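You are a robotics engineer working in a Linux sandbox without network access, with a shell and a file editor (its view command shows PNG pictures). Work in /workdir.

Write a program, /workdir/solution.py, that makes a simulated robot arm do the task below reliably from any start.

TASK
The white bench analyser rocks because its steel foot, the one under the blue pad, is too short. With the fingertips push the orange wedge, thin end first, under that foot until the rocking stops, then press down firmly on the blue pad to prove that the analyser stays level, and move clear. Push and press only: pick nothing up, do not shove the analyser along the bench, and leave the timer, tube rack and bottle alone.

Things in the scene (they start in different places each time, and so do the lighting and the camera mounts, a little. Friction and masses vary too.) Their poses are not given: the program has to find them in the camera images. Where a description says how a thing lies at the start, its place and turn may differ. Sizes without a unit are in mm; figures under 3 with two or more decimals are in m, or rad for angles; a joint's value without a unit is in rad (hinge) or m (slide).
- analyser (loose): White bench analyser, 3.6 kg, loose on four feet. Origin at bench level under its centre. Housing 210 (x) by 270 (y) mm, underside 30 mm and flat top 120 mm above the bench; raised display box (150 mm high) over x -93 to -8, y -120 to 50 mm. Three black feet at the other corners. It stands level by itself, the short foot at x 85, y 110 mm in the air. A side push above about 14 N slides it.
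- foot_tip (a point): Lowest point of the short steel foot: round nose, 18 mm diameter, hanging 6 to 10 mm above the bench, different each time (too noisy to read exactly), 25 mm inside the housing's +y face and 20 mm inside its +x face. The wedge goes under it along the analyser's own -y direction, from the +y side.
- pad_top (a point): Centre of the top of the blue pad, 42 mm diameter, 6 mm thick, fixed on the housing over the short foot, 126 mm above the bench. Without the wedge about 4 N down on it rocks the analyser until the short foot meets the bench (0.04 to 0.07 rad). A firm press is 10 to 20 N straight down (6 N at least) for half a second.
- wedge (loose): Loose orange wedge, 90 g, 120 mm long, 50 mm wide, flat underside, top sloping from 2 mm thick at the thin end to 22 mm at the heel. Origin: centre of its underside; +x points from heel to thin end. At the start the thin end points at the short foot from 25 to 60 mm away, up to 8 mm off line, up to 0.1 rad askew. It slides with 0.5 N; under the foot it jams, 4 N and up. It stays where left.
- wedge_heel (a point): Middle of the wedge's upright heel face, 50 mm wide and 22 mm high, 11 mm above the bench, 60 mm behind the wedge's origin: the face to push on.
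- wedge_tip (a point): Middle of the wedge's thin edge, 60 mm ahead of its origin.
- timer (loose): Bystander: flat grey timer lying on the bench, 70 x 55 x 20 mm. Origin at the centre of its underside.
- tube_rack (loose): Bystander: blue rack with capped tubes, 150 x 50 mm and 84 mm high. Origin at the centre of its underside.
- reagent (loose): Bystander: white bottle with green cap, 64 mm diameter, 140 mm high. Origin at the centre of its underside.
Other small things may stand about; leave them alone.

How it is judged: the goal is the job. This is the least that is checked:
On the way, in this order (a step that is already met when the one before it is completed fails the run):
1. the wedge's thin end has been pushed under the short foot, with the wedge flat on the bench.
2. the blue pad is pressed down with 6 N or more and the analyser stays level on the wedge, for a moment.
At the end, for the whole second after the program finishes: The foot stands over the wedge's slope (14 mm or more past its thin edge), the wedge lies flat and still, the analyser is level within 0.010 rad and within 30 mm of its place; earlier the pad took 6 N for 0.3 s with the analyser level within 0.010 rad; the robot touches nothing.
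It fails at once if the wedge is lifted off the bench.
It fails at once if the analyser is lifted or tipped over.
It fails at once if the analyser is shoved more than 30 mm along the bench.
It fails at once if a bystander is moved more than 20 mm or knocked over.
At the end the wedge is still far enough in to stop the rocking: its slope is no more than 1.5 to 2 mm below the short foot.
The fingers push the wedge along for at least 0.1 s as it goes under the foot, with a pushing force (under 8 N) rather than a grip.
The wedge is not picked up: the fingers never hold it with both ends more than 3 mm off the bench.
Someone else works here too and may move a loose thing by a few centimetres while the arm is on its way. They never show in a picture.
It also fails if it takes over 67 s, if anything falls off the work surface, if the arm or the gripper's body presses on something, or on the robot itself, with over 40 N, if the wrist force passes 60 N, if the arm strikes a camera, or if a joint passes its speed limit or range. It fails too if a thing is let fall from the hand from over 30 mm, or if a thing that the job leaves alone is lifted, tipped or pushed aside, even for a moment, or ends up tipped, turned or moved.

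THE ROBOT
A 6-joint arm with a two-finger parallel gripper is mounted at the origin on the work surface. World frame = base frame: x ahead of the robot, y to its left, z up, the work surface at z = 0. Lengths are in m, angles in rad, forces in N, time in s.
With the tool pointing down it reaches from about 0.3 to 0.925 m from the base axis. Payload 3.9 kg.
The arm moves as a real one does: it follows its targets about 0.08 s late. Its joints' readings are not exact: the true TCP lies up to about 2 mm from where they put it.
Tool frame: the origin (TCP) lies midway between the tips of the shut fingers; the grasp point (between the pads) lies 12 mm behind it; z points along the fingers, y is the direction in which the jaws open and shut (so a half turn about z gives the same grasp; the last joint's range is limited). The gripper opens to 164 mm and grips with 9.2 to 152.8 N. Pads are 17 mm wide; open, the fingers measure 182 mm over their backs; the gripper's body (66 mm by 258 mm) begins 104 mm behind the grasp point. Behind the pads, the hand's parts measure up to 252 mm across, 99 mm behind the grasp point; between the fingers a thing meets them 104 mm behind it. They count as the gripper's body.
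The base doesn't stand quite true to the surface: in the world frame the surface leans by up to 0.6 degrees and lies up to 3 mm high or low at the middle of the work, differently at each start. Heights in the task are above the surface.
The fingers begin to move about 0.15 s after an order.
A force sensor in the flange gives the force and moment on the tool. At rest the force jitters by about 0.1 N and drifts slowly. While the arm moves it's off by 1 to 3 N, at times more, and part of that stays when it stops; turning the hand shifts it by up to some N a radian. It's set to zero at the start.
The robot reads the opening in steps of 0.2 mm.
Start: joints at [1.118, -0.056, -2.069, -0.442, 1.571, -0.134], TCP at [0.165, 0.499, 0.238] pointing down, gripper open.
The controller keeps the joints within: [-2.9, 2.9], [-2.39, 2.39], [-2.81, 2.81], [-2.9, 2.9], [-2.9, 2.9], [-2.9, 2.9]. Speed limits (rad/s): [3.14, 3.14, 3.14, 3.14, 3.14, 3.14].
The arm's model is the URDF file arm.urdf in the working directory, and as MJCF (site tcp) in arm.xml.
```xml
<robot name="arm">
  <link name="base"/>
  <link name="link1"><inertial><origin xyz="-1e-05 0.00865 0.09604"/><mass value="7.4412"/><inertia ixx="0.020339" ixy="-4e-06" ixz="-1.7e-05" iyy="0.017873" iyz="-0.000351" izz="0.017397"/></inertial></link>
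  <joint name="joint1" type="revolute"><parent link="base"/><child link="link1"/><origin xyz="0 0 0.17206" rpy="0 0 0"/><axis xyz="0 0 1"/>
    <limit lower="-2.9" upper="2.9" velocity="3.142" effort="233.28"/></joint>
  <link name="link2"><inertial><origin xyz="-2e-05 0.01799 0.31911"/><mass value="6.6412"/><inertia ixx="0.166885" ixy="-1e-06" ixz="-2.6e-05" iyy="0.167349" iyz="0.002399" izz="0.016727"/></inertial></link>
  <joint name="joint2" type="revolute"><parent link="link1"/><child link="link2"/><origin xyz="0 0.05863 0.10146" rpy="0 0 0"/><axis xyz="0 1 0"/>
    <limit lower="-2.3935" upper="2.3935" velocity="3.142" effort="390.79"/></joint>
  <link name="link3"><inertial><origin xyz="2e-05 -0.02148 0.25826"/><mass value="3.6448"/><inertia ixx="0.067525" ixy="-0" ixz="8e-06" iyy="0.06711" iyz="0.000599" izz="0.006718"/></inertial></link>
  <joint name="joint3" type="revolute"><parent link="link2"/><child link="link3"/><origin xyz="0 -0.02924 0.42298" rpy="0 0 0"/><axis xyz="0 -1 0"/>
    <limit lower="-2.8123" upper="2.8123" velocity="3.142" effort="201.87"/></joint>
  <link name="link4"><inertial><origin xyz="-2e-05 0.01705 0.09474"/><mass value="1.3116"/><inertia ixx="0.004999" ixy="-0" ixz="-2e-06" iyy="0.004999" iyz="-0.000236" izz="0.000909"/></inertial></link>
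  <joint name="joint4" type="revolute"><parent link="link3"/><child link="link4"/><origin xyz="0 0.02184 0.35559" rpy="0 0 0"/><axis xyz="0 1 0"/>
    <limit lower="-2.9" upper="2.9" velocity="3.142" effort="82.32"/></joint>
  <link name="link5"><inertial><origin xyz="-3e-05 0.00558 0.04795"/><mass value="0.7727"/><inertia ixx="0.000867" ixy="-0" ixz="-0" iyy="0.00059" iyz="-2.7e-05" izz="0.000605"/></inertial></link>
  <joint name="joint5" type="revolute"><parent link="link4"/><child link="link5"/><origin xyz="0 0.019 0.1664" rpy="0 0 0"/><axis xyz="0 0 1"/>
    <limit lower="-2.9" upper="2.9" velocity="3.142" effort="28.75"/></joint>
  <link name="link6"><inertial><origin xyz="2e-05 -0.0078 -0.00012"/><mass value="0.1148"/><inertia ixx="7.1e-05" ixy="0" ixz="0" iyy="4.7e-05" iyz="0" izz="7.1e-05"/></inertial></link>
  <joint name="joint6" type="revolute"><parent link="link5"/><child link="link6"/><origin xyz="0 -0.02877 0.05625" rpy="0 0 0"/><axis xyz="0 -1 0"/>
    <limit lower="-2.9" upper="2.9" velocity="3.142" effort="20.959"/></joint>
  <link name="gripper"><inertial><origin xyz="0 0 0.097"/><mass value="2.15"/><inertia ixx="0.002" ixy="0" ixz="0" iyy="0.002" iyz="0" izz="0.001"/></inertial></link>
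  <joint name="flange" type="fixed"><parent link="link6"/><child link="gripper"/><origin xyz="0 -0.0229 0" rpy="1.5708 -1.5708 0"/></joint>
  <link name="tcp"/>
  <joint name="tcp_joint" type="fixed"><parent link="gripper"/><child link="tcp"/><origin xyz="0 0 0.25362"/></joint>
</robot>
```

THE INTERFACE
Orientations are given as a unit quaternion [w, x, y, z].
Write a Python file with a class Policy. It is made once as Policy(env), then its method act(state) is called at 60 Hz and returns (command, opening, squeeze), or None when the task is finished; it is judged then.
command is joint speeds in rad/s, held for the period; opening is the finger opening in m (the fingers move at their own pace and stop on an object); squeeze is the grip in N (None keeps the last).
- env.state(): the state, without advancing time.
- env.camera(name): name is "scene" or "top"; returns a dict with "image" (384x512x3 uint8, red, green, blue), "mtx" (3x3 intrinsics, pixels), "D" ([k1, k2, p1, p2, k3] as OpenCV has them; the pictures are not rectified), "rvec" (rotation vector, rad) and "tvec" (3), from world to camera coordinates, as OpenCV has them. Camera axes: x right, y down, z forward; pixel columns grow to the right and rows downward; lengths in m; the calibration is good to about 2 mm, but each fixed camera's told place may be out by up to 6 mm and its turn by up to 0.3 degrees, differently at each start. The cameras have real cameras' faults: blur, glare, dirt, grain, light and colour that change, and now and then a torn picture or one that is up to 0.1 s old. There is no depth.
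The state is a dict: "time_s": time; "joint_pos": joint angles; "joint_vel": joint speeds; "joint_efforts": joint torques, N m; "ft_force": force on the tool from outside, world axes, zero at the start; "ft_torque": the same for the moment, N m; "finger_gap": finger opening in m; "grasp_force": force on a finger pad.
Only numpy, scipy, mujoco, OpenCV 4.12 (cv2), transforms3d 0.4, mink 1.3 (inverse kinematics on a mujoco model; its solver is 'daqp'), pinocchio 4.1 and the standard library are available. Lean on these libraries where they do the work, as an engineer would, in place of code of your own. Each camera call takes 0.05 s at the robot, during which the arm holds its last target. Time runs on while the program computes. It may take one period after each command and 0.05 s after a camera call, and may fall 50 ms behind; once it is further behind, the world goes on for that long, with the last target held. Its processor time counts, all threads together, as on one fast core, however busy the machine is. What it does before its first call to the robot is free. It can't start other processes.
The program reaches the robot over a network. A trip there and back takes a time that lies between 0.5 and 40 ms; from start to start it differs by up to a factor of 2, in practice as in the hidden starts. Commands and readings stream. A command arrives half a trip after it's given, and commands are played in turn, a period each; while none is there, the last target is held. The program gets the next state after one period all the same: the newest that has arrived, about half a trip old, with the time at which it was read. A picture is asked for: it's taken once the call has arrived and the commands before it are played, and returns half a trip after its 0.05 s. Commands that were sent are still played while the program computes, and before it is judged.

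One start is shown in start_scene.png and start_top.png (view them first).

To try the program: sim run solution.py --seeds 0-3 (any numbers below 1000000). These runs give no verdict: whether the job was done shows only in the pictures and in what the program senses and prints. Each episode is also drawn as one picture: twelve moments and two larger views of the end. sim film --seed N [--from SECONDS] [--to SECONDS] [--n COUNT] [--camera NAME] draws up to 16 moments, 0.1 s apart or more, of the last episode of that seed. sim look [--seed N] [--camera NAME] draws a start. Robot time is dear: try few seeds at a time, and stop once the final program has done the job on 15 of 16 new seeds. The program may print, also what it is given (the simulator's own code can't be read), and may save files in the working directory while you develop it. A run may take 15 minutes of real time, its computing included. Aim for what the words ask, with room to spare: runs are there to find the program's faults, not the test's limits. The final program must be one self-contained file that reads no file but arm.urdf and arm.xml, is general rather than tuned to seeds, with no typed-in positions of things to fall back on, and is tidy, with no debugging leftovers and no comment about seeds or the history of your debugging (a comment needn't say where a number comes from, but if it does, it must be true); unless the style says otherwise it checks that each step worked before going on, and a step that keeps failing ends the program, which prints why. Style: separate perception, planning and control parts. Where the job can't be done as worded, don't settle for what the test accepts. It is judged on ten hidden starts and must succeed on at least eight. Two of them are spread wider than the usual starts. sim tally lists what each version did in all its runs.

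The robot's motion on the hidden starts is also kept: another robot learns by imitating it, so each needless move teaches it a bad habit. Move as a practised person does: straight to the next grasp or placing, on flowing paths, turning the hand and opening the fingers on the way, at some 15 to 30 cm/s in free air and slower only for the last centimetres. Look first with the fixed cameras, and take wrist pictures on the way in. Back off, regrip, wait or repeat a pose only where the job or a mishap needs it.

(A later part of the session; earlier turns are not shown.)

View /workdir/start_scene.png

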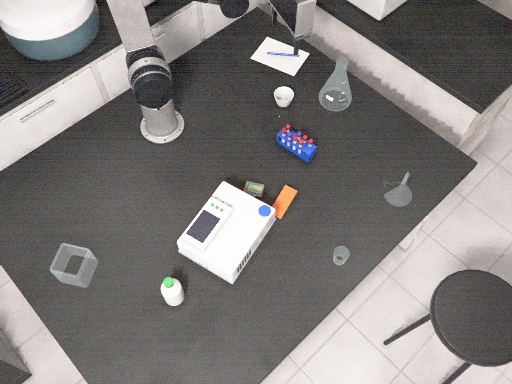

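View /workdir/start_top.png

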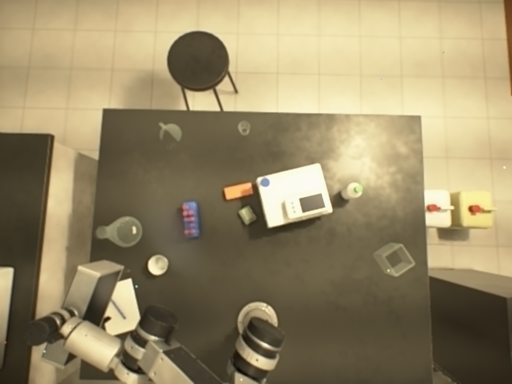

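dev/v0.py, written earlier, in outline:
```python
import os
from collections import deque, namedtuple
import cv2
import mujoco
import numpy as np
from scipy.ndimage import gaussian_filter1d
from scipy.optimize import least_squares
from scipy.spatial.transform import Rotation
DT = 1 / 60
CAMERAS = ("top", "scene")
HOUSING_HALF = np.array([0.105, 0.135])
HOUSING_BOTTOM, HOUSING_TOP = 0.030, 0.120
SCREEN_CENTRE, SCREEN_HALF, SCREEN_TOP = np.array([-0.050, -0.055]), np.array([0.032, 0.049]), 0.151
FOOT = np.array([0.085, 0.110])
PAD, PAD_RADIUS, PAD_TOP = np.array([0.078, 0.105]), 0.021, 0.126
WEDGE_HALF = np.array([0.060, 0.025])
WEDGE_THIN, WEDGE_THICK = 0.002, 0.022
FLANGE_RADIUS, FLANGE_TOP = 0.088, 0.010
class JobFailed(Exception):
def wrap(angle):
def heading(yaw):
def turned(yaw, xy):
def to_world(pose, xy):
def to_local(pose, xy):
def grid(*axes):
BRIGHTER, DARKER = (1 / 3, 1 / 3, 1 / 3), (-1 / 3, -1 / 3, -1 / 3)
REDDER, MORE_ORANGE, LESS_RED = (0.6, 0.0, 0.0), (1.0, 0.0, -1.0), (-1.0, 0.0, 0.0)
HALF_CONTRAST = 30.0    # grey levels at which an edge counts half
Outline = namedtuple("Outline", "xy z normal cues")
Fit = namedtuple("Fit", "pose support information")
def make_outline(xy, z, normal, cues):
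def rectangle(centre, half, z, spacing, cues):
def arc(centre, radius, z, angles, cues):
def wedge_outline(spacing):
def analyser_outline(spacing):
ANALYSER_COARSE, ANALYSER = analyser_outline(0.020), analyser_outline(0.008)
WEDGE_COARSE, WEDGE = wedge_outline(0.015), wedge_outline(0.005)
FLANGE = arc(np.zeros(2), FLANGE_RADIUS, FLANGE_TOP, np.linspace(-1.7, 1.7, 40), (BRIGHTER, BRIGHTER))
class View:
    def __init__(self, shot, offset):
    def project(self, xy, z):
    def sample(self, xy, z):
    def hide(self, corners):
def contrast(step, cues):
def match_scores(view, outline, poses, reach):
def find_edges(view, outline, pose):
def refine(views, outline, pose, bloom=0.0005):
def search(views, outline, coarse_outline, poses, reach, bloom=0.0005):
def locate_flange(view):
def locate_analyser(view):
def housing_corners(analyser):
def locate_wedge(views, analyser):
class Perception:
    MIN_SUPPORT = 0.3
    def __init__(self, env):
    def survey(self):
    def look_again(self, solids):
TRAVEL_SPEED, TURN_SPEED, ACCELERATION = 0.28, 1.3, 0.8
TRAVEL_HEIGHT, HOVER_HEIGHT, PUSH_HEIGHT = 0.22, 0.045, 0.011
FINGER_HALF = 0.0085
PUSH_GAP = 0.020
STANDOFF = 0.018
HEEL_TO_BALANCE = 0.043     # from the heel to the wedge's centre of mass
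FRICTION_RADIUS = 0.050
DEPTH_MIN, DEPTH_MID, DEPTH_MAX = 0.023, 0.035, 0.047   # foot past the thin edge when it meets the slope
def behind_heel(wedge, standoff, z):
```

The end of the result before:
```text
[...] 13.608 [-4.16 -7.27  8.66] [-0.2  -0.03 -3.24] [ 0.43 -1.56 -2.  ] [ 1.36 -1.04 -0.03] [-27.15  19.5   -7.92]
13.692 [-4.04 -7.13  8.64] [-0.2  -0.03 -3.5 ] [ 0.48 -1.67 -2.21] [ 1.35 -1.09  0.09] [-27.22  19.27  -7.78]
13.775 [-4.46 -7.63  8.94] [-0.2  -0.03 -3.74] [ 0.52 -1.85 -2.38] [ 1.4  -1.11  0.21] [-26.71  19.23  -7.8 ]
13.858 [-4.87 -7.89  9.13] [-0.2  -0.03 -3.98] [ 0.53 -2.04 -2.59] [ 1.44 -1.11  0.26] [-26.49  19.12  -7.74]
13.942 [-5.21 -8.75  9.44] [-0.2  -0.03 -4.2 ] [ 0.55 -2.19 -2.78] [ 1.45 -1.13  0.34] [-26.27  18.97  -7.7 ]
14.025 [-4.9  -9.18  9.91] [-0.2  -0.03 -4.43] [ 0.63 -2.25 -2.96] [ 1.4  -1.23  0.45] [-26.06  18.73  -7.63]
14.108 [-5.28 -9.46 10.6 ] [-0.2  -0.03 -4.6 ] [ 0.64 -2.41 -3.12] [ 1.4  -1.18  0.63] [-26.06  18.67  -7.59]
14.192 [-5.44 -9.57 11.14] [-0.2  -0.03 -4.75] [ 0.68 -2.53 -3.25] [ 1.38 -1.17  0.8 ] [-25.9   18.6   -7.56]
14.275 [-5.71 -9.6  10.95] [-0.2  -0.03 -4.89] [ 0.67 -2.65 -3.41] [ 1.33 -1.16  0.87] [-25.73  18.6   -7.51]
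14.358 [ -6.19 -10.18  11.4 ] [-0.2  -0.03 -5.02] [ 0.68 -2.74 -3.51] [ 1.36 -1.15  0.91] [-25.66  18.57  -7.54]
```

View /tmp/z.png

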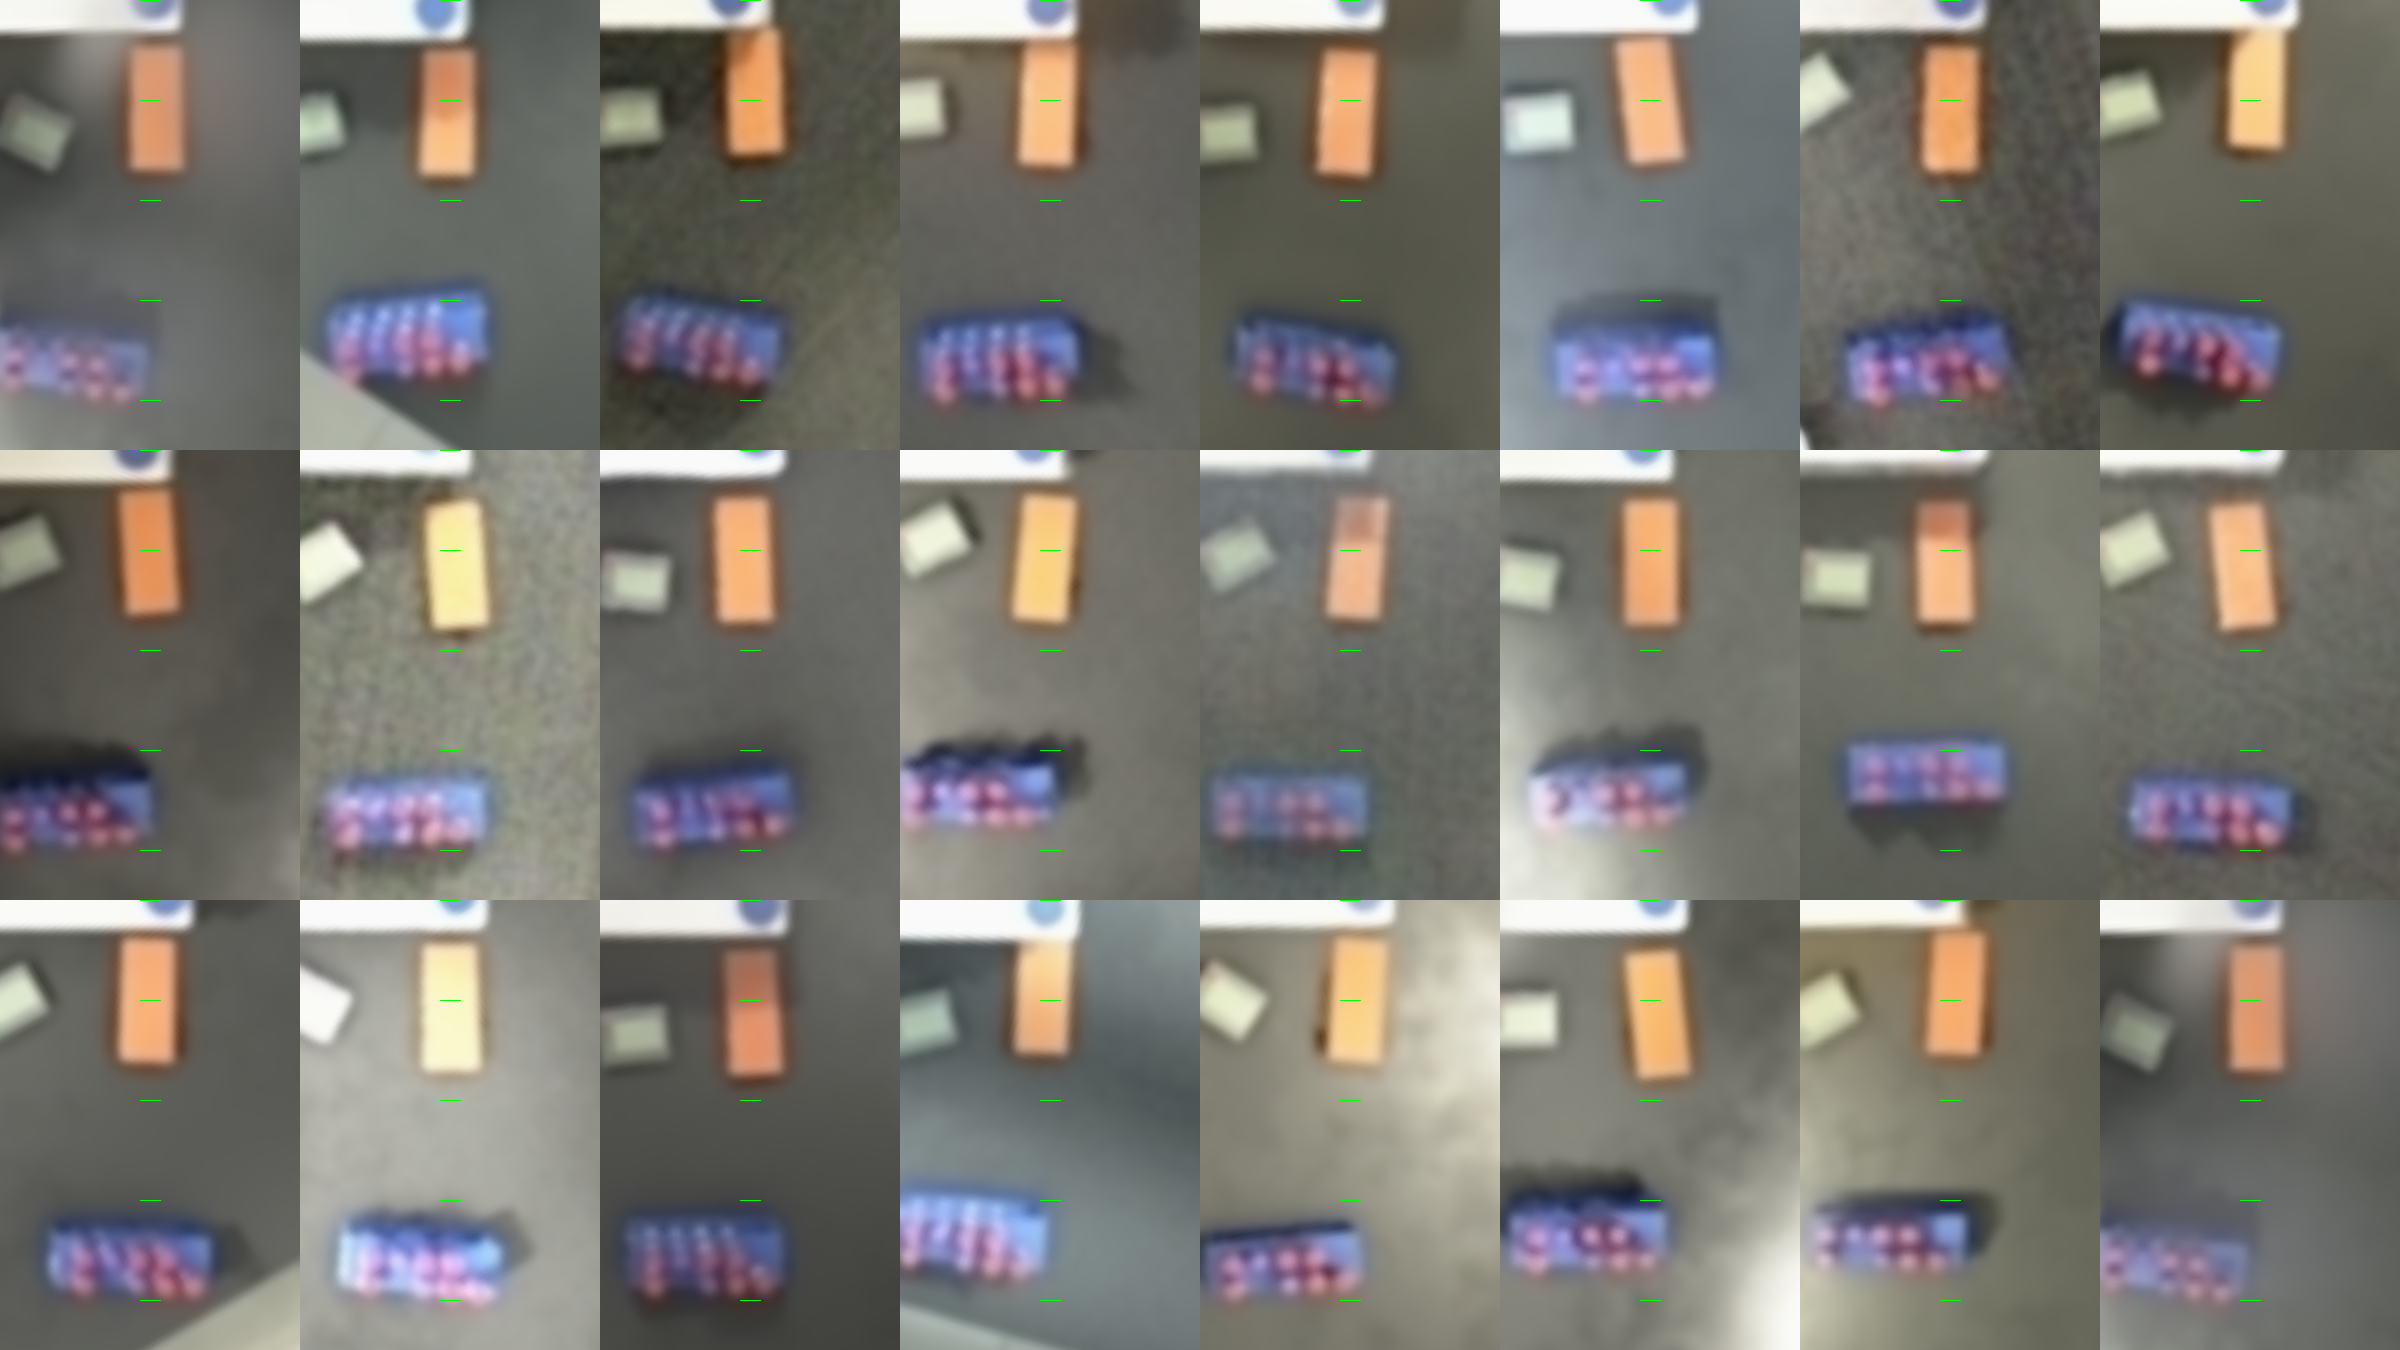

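```bash
cd /workdir; python - <<'E'
import sys,pickle; sys.path.insert(0,'dev')
import v0
from v0 import *
np.set_printoptions(precision=1,suppress=True,linewidth=200)
files=[f's{i}' for i in range(11)]+[f'run{i}' for i in range(12,24)]
D=[pickle.load(open(f'data/{f}.pkl','rb'))['shots'] for f in files]
for z,r in ((.01,.088),(.005,.088),(.015,.088),(.01,.085),(.01,.09),(0.005,.09),(0.0,.088)):
    v0.FLANGE=arc(np.zeros(2), r, z, np.linspace(-1.7, 1.7, 40), (BRIGHTER, BRIGHTER)); R=[];O=[];S_=[]
    for S in D:
        p=[];o=[];su=[]
        for n in CAMERAS:
            v=View([x[1] for x in S if x[0]==n][0],np.zeros(2)); f=locate_flange(v); v.offset=f.pose[:2]; p.append(to_world(locate_analyser(v).pose,PAD)); o+=list(f.pose[:2]); su.append(f.support)
        R.append(p[0]-p[1]);O.append(o);S_.append(su)
    print(z,r,np.mean(R,0)*1e3,np.std(R,0)*1e3,np.abs(R).max(0)*1e3,'off',np.mean(O,0)*1e3,np.std(O,0)*1e3,np.mean(S_,0)*100,np.min(S_,0)*100)
# torn pictures: rows of the fixed background that jump
bad=[];N=0
for f,S in zip(files,D):
  for n in CAMERAS:
    I=[cv2.cvtColor(x[1]['image'],cv2.COLOR_RGB2GRAY).astype('f4') for x in S if x[0]==n]; ref=np.median(I,0).astype('f4')
    for k,im in enumerate(I):
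        N+=1; sh=[np.linalg.norm(cv2.phaseCorrelate(im[y:y+48,330:],ref[y:y+48,330:])[0]) for y in range(96,384,48)]
        if max(sh)>1: bad.append((f,n,k,np.round(sh,1)))
print(N,len(bad)); [print(b) for b in bad[:20]]
a=Arm(); 
CAPS=[(2,(0,0,0),(0,0,.423),.07),(3,(0,.10,0),(0,-.07,0),.08),(3,(0,-.035,0),(0,-.035,.356),.055),(4,(0,.02,0),(0,-.07,0),.06),(4,(0,.019,0),(0,.019,.166),.05),(5,(0,0,0),(0,0,.056),.05),(6,(0,.07,0),(0,-.06,0),.042)]
r=[]
ball = grid([-1, 0, 1], [-1, 0, 1], [-1, 0, 1]); ball = ball / np.maximum(np.linalg.norm(ball, axis=1, keepdims=True), 1)
for s in (14,17,20):
  for n,c,st in pickle.load(open(f'data/run{s}.pkl','rb'))['shots'][-4:-2]:
    a.state=st; so=a.solids()[:2]
    for b,p,q,rad in CAPS:
        P=a.data.xpos[b]+np.array([p,q])@a.data.xmat[b].reshape(3,3).T; so.append((P[:,None]+rad*ball).reshape(-1,3))
    im=cv2.resize(c['image'][:,100:400,::-1],None,fx=2.2,fy=2.2)
    for x in so:
        v=View(c,np.zeros(2)); px=np.stack(v.project(x[:,:2],x[:,2]),-1); cv2.polylines(im,[cv2.convexHull(np.int32((px-[99.5,-.5])*2.2))],True,(0,255,0))
    r.append(im)
cv2.imwrite('/tmp/z.png',np.vstack([np.hstack(r[0::2]),np.hstack(r[1::2])]))
E
```

View /tmp/z.png

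```text
0.01 0.088 [-2.1  0.2] [2. 2.] [6.  4.9] off [-0.6  1.6 -0.4  1.4] [3.7 4.2 6.4 4.6] [73.4 61.9] [56.  49.3]
0.005 0.088 [-4.2  2.2] [2.1 2. ] [8.1 7. ] off [-1.9  1.5 -3.7  3.3] [3.7 4.2 6.5 4.6] [76.1 65. ] [57.1 53. ]
0.015 0.088 [-0.1 -1.8] [2. 2.] [3.9 5.4] off [ 0.7  1.7  3.  -0.5] [3.6 4.2 6.4 4.5] [70.4 59. ] [52.9 47.1]
0.01 0.085 [-2.   0.3] [2.2 2. ] [6.3 4.8] off [2.3 1.7 2.6 1.7] [3.7 4.2 6.5 4.6] [74.2 79.8] [47.7 68.2]
0.01 0.09 [-2.2 -0.1] [2.1 2.6] [6.2 5. ] off [-2.9  1.7 -2.7  1.3] [3.6 4.2 6.5 4.4] [55.6 46.5] [39.2 38.4]
0.005 0.09 [-4.4  1.9] [2.1 2.4] [8.8 7.7] off [-4.1  1.6 -6.1  3.2] [3.6 4.2 6.5 4.4] [58.2 47.3] [41.4 36.6]
0.0 0.088 [-6.3  4.2] [2.2 2. ] [10.8  8.9] off [-3.2  1.5 -7.1  5.3] [3.7 4.3 6.5 4.6] [78.  68.1] [56.6 55.7]
392 0
```

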